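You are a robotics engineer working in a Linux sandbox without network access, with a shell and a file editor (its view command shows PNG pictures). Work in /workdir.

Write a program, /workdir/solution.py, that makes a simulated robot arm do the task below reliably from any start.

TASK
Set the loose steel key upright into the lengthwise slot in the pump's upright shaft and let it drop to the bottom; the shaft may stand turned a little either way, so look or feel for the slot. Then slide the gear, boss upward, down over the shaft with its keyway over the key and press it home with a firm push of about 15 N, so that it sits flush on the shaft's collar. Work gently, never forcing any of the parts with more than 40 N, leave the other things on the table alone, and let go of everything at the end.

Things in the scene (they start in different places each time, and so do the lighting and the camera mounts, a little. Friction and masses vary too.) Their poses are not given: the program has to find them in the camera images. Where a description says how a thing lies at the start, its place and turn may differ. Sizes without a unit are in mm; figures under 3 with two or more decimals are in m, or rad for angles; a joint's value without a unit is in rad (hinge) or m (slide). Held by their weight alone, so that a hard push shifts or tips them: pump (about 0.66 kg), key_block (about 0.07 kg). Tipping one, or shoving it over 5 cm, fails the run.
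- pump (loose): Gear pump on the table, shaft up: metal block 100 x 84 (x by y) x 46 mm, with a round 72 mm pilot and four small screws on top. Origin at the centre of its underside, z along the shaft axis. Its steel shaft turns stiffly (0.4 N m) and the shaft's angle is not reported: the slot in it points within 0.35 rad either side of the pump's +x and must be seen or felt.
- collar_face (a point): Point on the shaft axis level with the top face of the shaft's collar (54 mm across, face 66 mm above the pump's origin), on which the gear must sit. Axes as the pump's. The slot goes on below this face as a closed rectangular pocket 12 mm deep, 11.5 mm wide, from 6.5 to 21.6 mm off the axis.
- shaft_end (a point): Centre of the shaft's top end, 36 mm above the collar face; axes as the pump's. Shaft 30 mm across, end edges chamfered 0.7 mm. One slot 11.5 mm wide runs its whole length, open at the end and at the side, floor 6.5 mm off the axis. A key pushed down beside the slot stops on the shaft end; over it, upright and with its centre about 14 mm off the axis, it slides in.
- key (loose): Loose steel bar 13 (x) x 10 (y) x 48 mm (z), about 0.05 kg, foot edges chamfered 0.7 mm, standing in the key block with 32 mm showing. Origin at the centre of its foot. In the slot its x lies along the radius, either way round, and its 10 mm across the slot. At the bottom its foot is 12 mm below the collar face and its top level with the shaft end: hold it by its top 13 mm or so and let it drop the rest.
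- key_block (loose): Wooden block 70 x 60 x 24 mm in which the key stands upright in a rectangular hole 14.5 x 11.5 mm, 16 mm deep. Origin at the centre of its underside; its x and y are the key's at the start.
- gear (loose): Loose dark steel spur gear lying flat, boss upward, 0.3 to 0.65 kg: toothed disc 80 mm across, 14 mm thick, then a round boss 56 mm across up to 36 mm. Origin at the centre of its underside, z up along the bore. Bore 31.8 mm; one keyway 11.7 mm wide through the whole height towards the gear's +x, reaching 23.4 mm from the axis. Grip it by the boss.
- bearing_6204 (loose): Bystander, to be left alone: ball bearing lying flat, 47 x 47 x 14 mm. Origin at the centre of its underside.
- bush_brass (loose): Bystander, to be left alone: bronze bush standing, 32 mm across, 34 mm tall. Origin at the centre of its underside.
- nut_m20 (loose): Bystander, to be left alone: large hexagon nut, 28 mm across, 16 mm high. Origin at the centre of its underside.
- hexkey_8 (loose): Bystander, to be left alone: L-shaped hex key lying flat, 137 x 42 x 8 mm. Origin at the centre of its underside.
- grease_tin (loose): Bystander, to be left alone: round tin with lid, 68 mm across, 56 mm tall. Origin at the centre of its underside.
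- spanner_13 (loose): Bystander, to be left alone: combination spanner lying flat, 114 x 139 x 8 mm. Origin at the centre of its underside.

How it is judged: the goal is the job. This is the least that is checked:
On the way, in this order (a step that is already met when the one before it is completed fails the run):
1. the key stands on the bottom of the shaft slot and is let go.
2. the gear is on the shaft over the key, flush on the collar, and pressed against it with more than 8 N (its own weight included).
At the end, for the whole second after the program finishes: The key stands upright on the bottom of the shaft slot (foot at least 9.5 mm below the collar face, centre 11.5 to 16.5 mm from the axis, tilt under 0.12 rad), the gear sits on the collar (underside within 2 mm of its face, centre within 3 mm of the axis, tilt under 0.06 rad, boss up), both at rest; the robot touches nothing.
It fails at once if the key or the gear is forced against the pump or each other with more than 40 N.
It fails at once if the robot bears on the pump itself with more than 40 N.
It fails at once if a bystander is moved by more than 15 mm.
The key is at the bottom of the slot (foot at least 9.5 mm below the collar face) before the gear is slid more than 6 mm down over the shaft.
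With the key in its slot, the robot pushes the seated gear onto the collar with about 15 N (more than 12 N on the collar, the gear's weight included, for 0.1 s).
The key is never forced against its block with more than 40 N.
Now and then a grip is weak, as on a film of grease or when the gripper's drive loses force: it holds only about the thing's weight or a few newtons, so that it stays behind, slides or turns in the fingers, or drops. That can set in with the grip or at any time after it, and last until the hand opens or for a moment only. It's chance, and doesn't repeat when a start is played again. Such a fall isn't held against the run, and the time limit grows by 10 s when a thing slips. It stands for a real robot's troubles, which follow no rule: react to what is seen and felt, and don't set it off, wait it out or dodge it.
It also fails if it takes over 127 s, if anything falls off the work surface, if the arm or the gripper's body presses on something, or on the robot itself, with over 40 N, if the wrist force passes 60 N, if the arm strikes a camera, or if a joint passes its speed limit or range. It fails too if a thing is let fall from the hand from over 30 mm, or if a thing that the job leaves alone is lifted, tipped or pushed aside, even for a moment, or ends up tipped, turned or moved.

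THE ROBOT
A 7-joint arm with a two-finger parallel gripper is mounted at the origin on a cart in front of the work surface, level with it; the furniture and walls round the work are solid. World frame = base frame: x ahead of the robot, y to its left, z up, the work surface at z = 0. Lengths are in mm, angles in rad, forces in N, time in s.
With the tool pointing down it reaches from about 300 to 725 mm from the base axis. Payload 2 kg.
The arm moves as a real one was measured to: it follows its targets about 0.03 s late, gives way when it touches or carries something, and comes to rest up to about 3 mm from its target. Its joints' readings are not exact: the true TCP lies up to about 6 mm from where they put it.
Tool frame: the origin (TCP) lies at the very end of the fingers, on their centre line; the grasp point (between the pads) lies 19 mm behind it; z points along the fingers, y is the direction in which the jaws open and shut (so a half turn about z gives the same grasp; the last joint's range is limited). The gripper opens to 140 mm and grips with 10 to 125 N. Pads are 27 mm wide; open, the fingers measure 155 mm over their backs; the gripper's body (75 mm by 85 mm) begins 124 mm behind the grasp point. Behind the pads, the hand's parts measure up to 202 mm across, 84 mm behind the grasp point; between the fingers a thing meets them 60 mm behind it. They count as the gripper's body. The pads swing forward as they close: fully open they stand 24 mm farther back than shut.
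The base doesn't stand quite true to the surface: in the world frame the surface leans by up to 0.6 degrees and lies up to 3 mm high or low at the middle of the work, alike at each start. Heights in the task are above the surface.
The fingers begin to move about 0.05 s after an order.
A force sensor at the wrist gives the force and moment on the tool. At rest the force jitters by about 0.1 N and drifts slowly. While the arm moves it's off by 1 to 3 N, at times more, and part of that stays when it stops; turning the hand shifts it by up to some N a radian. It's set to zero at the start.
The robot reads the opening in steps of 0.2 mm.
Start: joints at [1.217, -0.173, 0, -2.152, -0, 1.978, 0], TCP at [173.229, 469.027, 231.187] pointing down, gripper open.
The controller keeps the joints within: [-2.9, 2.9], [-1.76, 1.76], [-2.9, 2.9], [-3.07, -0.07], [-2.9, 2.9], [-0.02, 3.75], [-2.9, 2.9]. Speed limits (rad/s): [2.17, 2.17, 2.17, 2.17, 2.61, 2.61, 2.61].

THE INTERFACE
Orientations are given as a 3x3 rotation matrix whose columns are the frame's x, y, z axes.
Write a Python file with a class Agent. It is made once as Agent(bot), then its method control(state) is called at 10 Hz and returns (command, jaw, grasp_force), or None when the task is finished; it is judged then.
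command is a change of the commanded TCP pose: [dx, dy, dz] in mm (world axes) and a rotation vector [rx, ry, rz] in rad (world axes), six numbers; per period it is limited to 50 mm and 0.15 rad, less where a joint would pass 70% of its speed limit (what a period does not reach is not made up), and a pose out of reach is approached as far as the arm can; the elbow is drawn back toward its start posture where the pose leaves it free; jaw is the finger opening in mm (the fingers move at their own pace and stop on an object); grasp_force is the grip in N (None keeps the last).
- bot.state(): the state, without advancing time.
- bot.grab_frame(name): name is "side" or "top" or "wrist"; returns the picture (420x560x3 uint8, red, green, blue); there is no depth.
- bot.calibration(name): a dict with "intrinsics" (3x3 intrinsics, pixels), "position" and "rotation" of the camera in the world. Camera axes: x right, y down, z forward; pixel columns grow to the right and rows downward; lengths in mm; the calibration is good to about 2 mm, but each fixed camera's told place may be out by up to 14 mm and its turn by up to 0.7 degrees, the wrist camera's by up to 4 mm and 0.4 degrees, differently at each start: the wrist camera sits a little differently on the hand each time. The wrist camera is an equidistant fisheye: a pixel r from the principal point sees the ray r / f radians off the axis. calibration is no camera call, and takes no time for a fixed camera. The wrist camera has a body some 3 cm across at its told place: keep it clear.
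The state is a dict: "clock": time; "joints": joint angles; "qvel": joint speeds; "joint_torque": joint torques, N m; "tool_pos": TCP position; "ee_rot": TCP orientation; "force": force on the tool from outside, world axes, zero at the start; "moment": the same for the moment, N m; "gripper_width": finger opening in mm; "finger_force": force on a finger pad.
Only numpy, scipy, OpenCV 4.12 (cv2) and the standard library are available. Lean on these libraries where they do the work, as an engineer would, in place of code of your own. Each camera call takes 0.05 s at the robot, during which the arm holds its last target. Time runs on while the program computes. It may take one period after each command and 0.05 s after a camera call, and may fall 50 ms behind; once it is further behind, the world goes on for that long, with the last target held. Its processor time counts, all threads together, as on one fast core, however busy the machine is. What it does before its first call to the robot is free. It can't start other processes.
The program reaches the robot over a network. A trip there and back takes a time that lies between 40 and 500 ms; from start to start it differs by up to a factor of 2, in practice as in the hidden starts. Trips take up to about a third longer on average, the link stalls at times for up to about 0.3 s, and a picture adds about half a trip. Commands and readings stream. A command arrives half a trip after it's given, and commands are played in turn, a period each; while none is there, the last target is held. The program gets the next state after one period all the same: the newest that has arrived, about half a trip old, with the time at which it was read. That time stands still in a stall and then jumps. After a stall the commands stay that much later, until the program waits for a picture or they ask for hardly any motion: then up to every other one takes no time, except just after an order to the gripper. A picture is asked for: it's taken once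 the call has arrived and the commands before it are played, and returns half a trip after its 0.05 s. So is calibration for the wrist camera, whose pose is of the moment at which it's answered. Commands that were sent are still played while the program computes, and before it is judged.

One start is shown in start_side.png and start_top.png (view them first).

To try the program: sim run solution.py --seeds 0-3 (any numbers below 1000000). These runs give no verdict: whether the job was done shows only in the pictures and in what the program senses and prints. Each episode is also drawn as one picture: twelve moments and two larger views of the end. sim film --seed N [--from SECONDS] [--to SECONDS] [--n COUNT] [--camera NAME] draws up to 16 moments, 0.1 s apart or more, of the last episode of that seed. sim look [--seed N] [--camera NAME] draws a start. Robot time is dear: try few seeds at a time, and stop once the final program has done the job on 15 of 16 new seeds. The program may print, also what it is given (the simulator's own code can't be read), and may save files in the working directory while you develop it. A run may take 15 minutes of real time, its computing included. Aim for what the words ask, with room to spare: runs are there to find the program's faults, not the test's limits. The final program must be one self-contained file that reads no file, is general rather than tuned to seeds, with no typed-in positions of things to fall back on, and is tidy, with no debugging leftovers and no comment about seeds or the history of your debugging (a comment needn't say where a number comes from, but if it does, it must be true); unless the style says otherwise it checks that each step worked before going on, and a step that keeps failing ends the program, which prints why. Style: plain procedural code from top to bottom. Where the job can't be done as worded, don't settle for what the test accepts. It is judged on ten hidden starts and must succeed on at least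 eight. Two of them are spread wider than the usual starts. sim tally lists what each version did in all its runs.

```bash
cd /workdir; ls -la; sim --help; nproc; python3 -c "import cv2,scipy,numpy;print(cv2.__version__,scipy.__version__,numpy.__version__)"
```

View /workdir/start_side.png

View /workdir/start_top.png

```text
total 604
drwxr-xr-x  3 agent agent   4096 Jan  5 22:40 .
drwxr-xr-x 23 root  root    4096 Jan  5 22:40 ..
drwxr-xr-x  2 agent agent   4096 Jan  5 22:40 pics
-rw-r--r--  1 agent agent 298499 Jan  1  1970 start_side.png
-rw-r--r--  1 agent agent 305977 Jan  1  1970 start_top.png
usage: sim [-h] {run,look,film,tally} ...

positional arguments:
  {run,look,film,tally}

options:
  -h, --help            show this help message and exit
4
4.12.0 1.16.1 2.3.5
```

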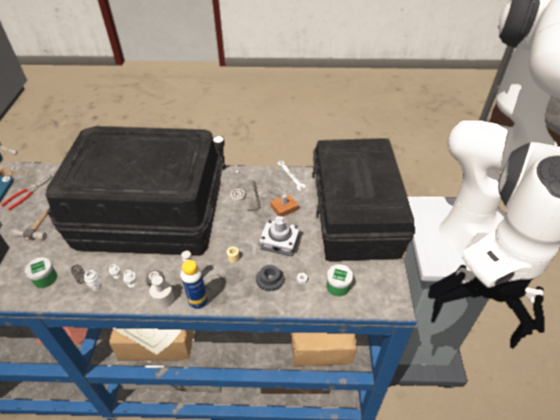

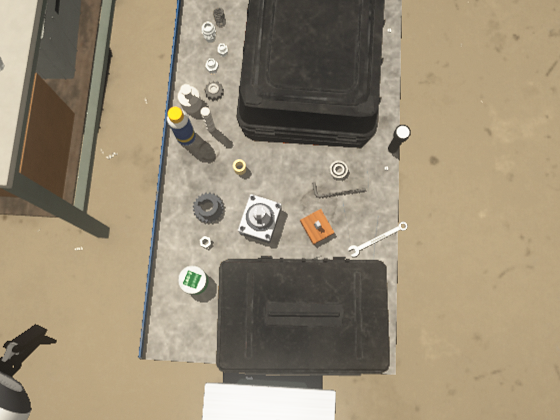

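```bash
cd /workdir; for c in run look film tally; do sim $c --help; done; ls pics; sim tally; for s in 1 2 3 4 5 6; do sim look --seed $s --camera top; done; sim look --seed 1 --camera wrist; ls pics
```

```text
usage: sim run [-h] [--seeds SEEDS] [--film] program

positional arguments:
  program

options:
  -h, --help     show this help message and exit
  --seeds SEEDS
  --film
usage: sim look [-h] [--seed SEED] [--camera CAMERA]

options:
  -h, --help       show this help message and exit
  --seed SEED
  --camera CAMERA
usage: sim film [-h] [--seed SEED] [--from START] [--to STOP] [--n N]
                [--camera CAMERA]

options:
  -h, --help       show this help message and exit
  --seed SEED
  --from START
  --to STOP
  --n N
  --camera CAMERA
usage: sim tally [-h] [program]

positional arguments:
  program

options:
  -h, --help  show this help message and exit
no runs yet
picture: /workdir/pics/look_1.png
picture: /workdir/pics/look_2.png
picture: /workdir/pics/look_3.png
picture: /workdir/pics/look_4.png
picture: /workdir/pics/look_5.png
picture: /workdir/pics/look_6.png
picture: /workdir/pics/look_7.png
look_1.png
look_2.png
look_3.png
look_4.png
look_5.png
look_6.png
look_7.png
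```

```bash
cd /workdir; python3 -c "
import cv2,numpy as np
I=[cv2.imread(f'pics/look_{i}.png') for i in range(1,8)]
print([i.shape for i in I])
cv2.imwrite('m.png',np.vstack([np.hstack(I[:3]),np.hstack(I[3:6])]))"
```

View /workdir/m.png

View /workdir/pics/look_7.png

```text
[(420, 560, 3), (420, 560, 3), (420, 560, 3), (420, 560, 3), (420, 560, 3), (420, 560, 3), (420, 560, 3)]
```

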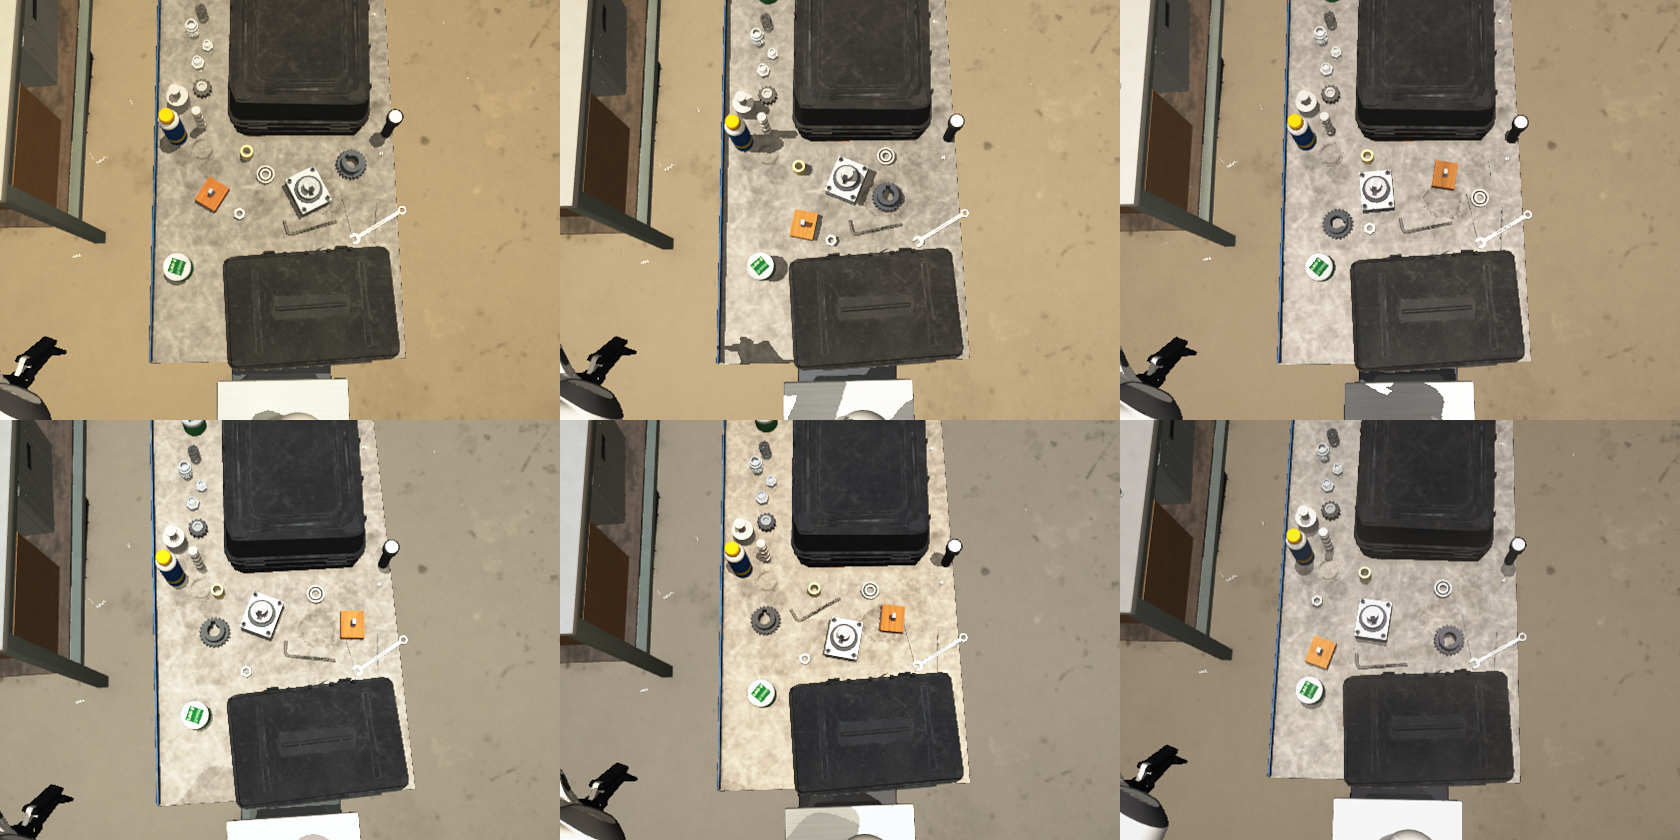

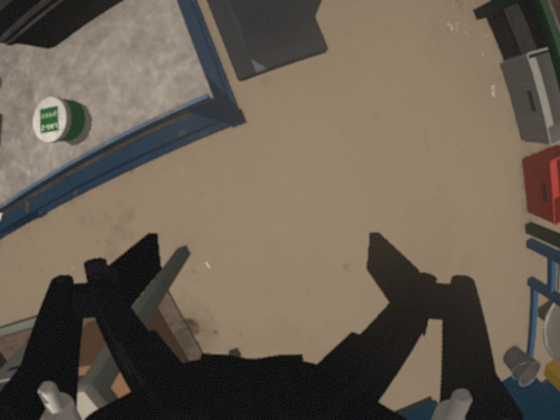

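```bash
cd /workdir; mkdir -p d; cat > p0.py <<'E'
import numpy as np, cv2, pickle, time
np.set_printoptions(precision=4,suppress=True)
class Agent:
    def __init__(s,bot):
        s.bot=bot; s.n=0
        st=bot.state(); print(st)
        D={}
        for c in ['top','side','wrist']:
            k=bot.calibration(c); print(c,k, bot.state()['clock']); D[c]=(bot.grab_frame(c),k); print(bot.state()['clock'])
        R=np.array(st['ee_rot']);print(R.T@(np.array(k['position'])-st['tool_pos']), R.T@np.array(k['rotation']))
        pickle.dump(D,open('d/p0.pkl','wb'))
    def control(s,st):
        s.n+=1
        print(st['clock'],st['gripper_width'])
        if s.n>20: return None
        return np.zeros(6),0,20
E
sim run p0.py --seeds 0
```

```text
seed 0: ran (4.95 s)
  peaks (forces smoothed over 0.04 s; joint_speed as a share of its limit): {'wrist_N': 0.31, 'joint_speed': 0.0}
  printed:
    {'clock': 0.0, 'joints': array([ 1.217 , -0.1744,  0.    , -2.1542, -0.    ,  1.9777,  0.    ]), 'qvel': array([-0.0006, -0.0004, -0.0003,  0.0002,  0.0006,  0.0012,  0.0002]), 'joint_torque': array([  0.2065, -25.926 ,   0.0862,  24.8564,   0.6608,   2.934 ,
            -0.0601]), 'tool_pos': array([172.828 , 467.9265, 230.474 ]), 'ee_rot': array([[ 0.3465,  0.9381, -0.0007],
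           [ 0.9381, -0.3465, -0.002 ],
           [-0.0021,  0.    , -1.    ]]), 'force': array([0., 0., 0.]), 'moment': array([-0.0022, -0.0014, -0.0033]), 'finger_force': 0.0, 'gripper_width': 139.94799999999998}
    top {'intrinsics': array([[556.1331,   0.    , 281.2473],
           [  0.    , 556.1331, 212.1031],
           [  0.    ,   0.    ,   1.    ]]), 'position': array([ 291.4926,   22.915 , 1413.9721]), 'rotation': array([[-0.0099, -0.9767,  0.2145],
           [-1.    ,  0.0094, -0.0032],
           [ 0.0011, -0.2145, -0.9767]])} 0.0
    0.2667
    side {'intrinsics': array([[451.8114,   0.    , 279.3166],
           [  0.    , 451.8114, 213.6063],
           [  0.    ,   0.    ,   1.    ]]), 'position': array([ 505.8385,  925.1951, 1023.0171]), 'rotation': array([[-0.9991, -0.021 ,  0.0379],
           [-0.0416,  0.7099, -0.7031],
           [-0.0121, -0.704 , -0.7101]])} 0.2667
    0.6833
    wrist {'intrinsics': array([[325.1923,   0.    , 272.6078],
           [  0.    , 325.1923, 208.5215],
           [  0.    ,   0.    ,   1.    ]]), 'position': array([144.2517, 402.0428, 454.9707]), 'rotation': array([[-0.9383,  0.338 ,  0.0734],
           [ 0.3458,  0.9169,  0.1994],
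           [ 0.0001,  0.2125, -0.9772]])} 0.95
    1.3833
    [ -72.1703   -3.9708 -224.3473] [[-0.0007  0.9767  0.2145]
     [-1.     -0.0006 -0.0003]
     [-0.0002 -0.2145  0.9767]]
    1.3833 139.94799999999998
    1.475 139.94799999999998
    1.575 139.94799999999998
    1.675 139.94799999999998
    1.7583 121.776
    1.875 92.74799999999999
    1.975 67.732
    2.075 42.715999999999994
    2.15 23.836
    2.2583 0.472
    2.3417 0.0
    2.4833 0.0
    2.5833 0.0
    2.6667 0.0
    2.775 0.0
    2.8917 0.0
    2.9833 0.0
    3.0833 0.0
    3.1583 0.0
    3.2833 0.0
    3.3917 0.0
seed 0 drawn, picture: /workdir/pics/film_1_0.png
1 run
```

```bash
cd /workdir; mkdir -p looks; for s in $(seq 10 45); do p=$(sim look --seed $s --camera top | awk '{print $2}'); mv $p looks/top_$s.png; done; python3 -c "
import cv2,numpy as np
I=[cv2.imread(f'looks/top_{i}.png')[90:310,130:430] for i in range(10,46)]
cv2.imwrite('m.png',np.vstack([np.hstack(I[k*6:k*6+6]) for k in range(6)]))"
```

View /workdir/m.png

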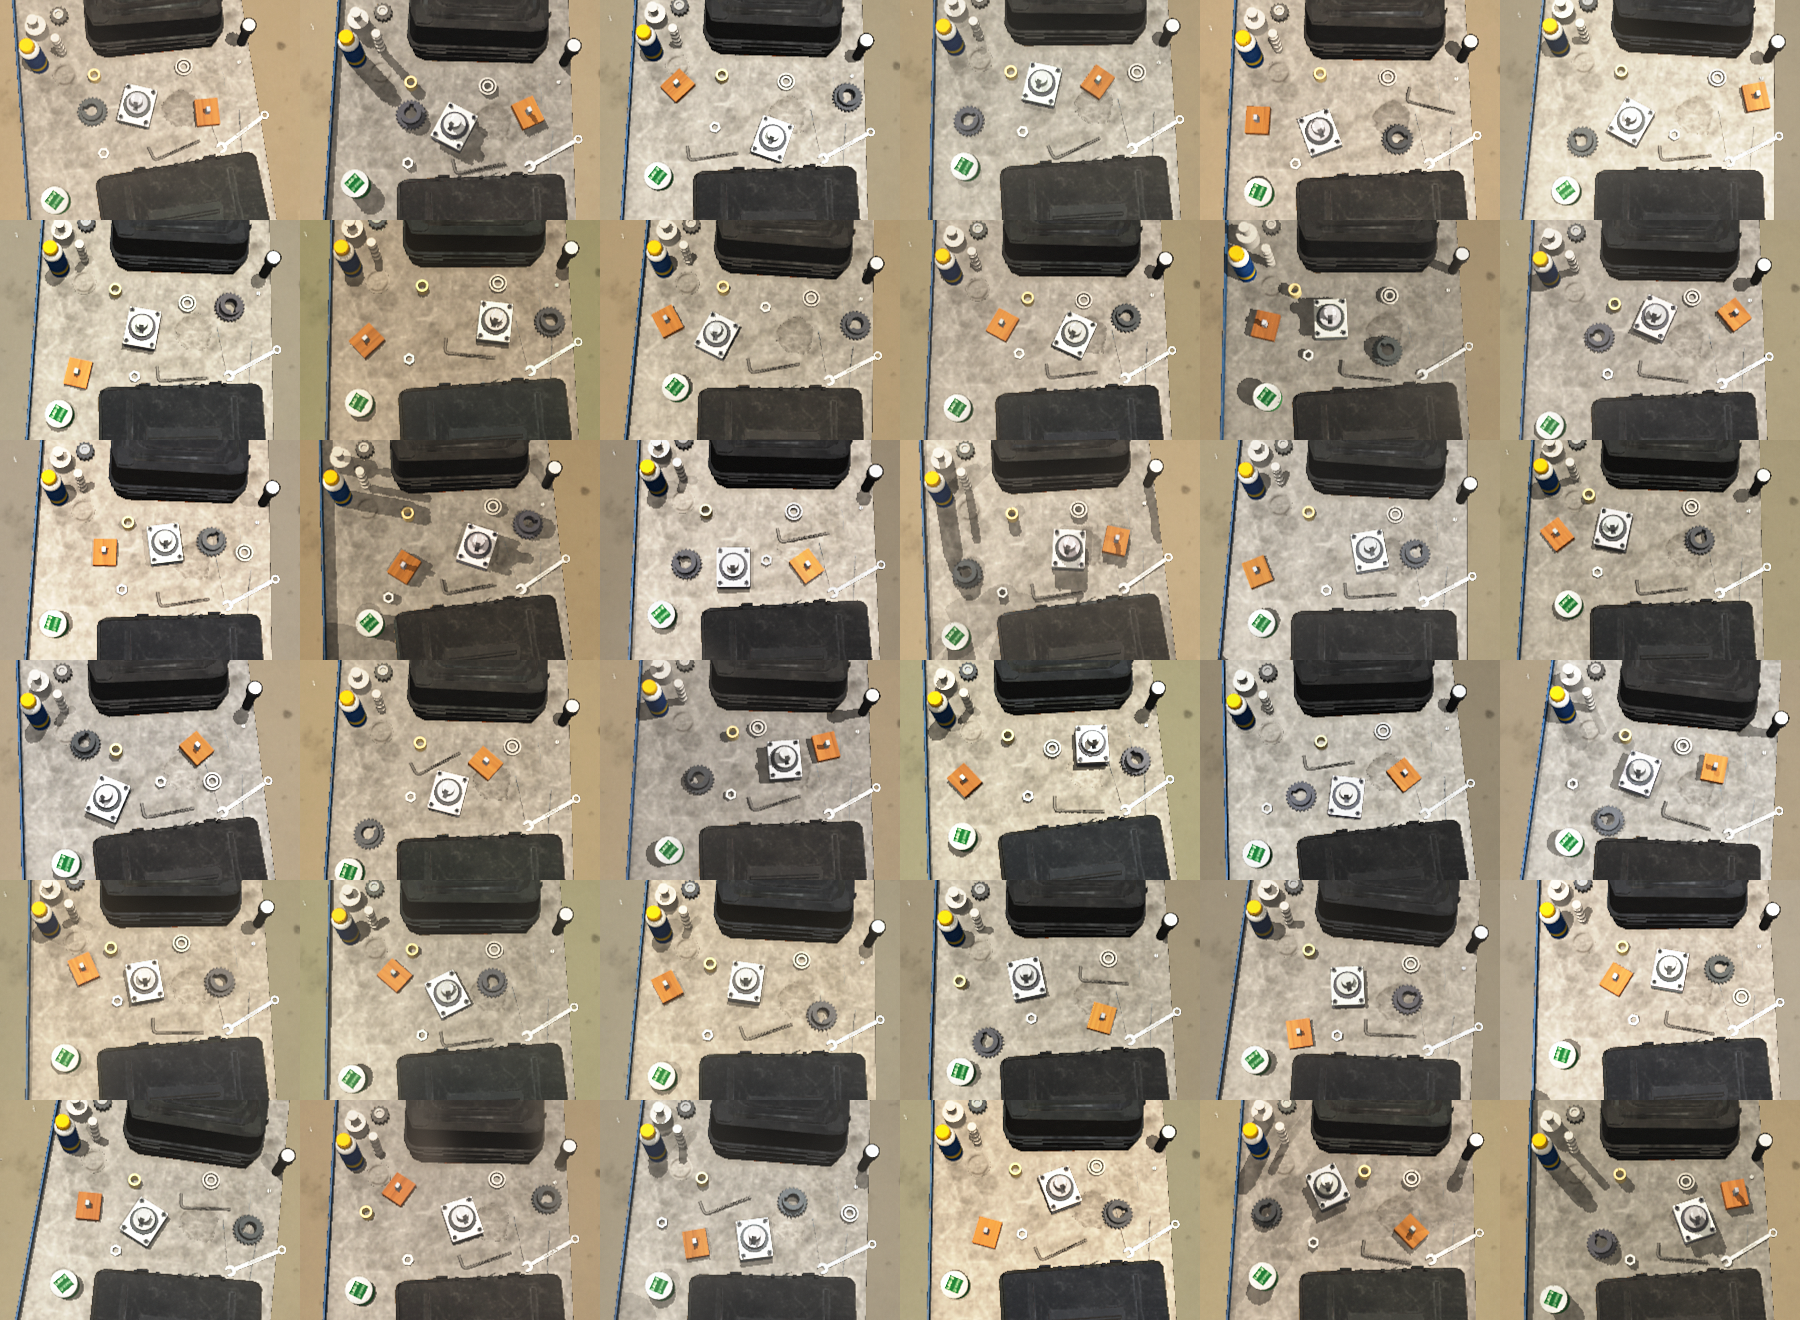

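```bash
cd /workdir; cat > tri.py <<'E'
import pickle,numpy as np,cv2
D=pickle.load(open('d/p0.pkl','rb'))
def ray(c,uv):
    k=D[c][1]; d=k['rotation']@np.linalg.inv(k['intrinsics'])@np.r_[uv,1]; return k['position'],d/np.linalg.norm(d)
def tri(a,b):
    A=0;B=0
    for c,uv in (('top',a),('side',b)):
        p,d=ray(c,uv);M=np.eye(3)-np.outer(d,d);A=A+M;B=B+M@p
    return np.linalg.solve(A,B).round()
for n,a,b in [('pump',(260,213),(279,221)),('gear',(207,206),(269,274)),('key',(319,224),(284,198)),('bottle',(176,114),(189,266)),('torch',(403,132),(219,141)),('tin',(192,279),(340,275)),('nearcase',(221,262),(328,238)),('nearcase2',(386,263),(317,143)),('farcase',(246,103),(205,198)),('farcase2',(378,110),(212,132)),('thin',(205,112),(186,256))]: print(n,tri(a,b))
cv2.imwrite('m.png',np.hstack([cv2.resize(D['top'][0][60:330,150:430,::-1],None,fx=3,fy=3,interpolation=cv2.INTER_CUBIC),cv2.resize(D['side'][0][80:350,130:430,::-1],None,fx=3,fy=3,interpolation=cv2.INTER_CUBIC)]))
E
python3 tri.py
```

View /workdir/m.png

```text
pump [562.  70. 134.]
gear [588. 204.  75.]
key [549. -72.  85.]
bottle [778. 265. 183.]
torch [ 766. -278.  141.]
tin [407. 231. 113.]
nearcase [438. 158. 169.]
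nearcase2 [ 445. -212.  186.]
farcase [765.  98. 253.]
farcase2 [ 775. -201.  234.]
thin [801. 203. 143.]
```

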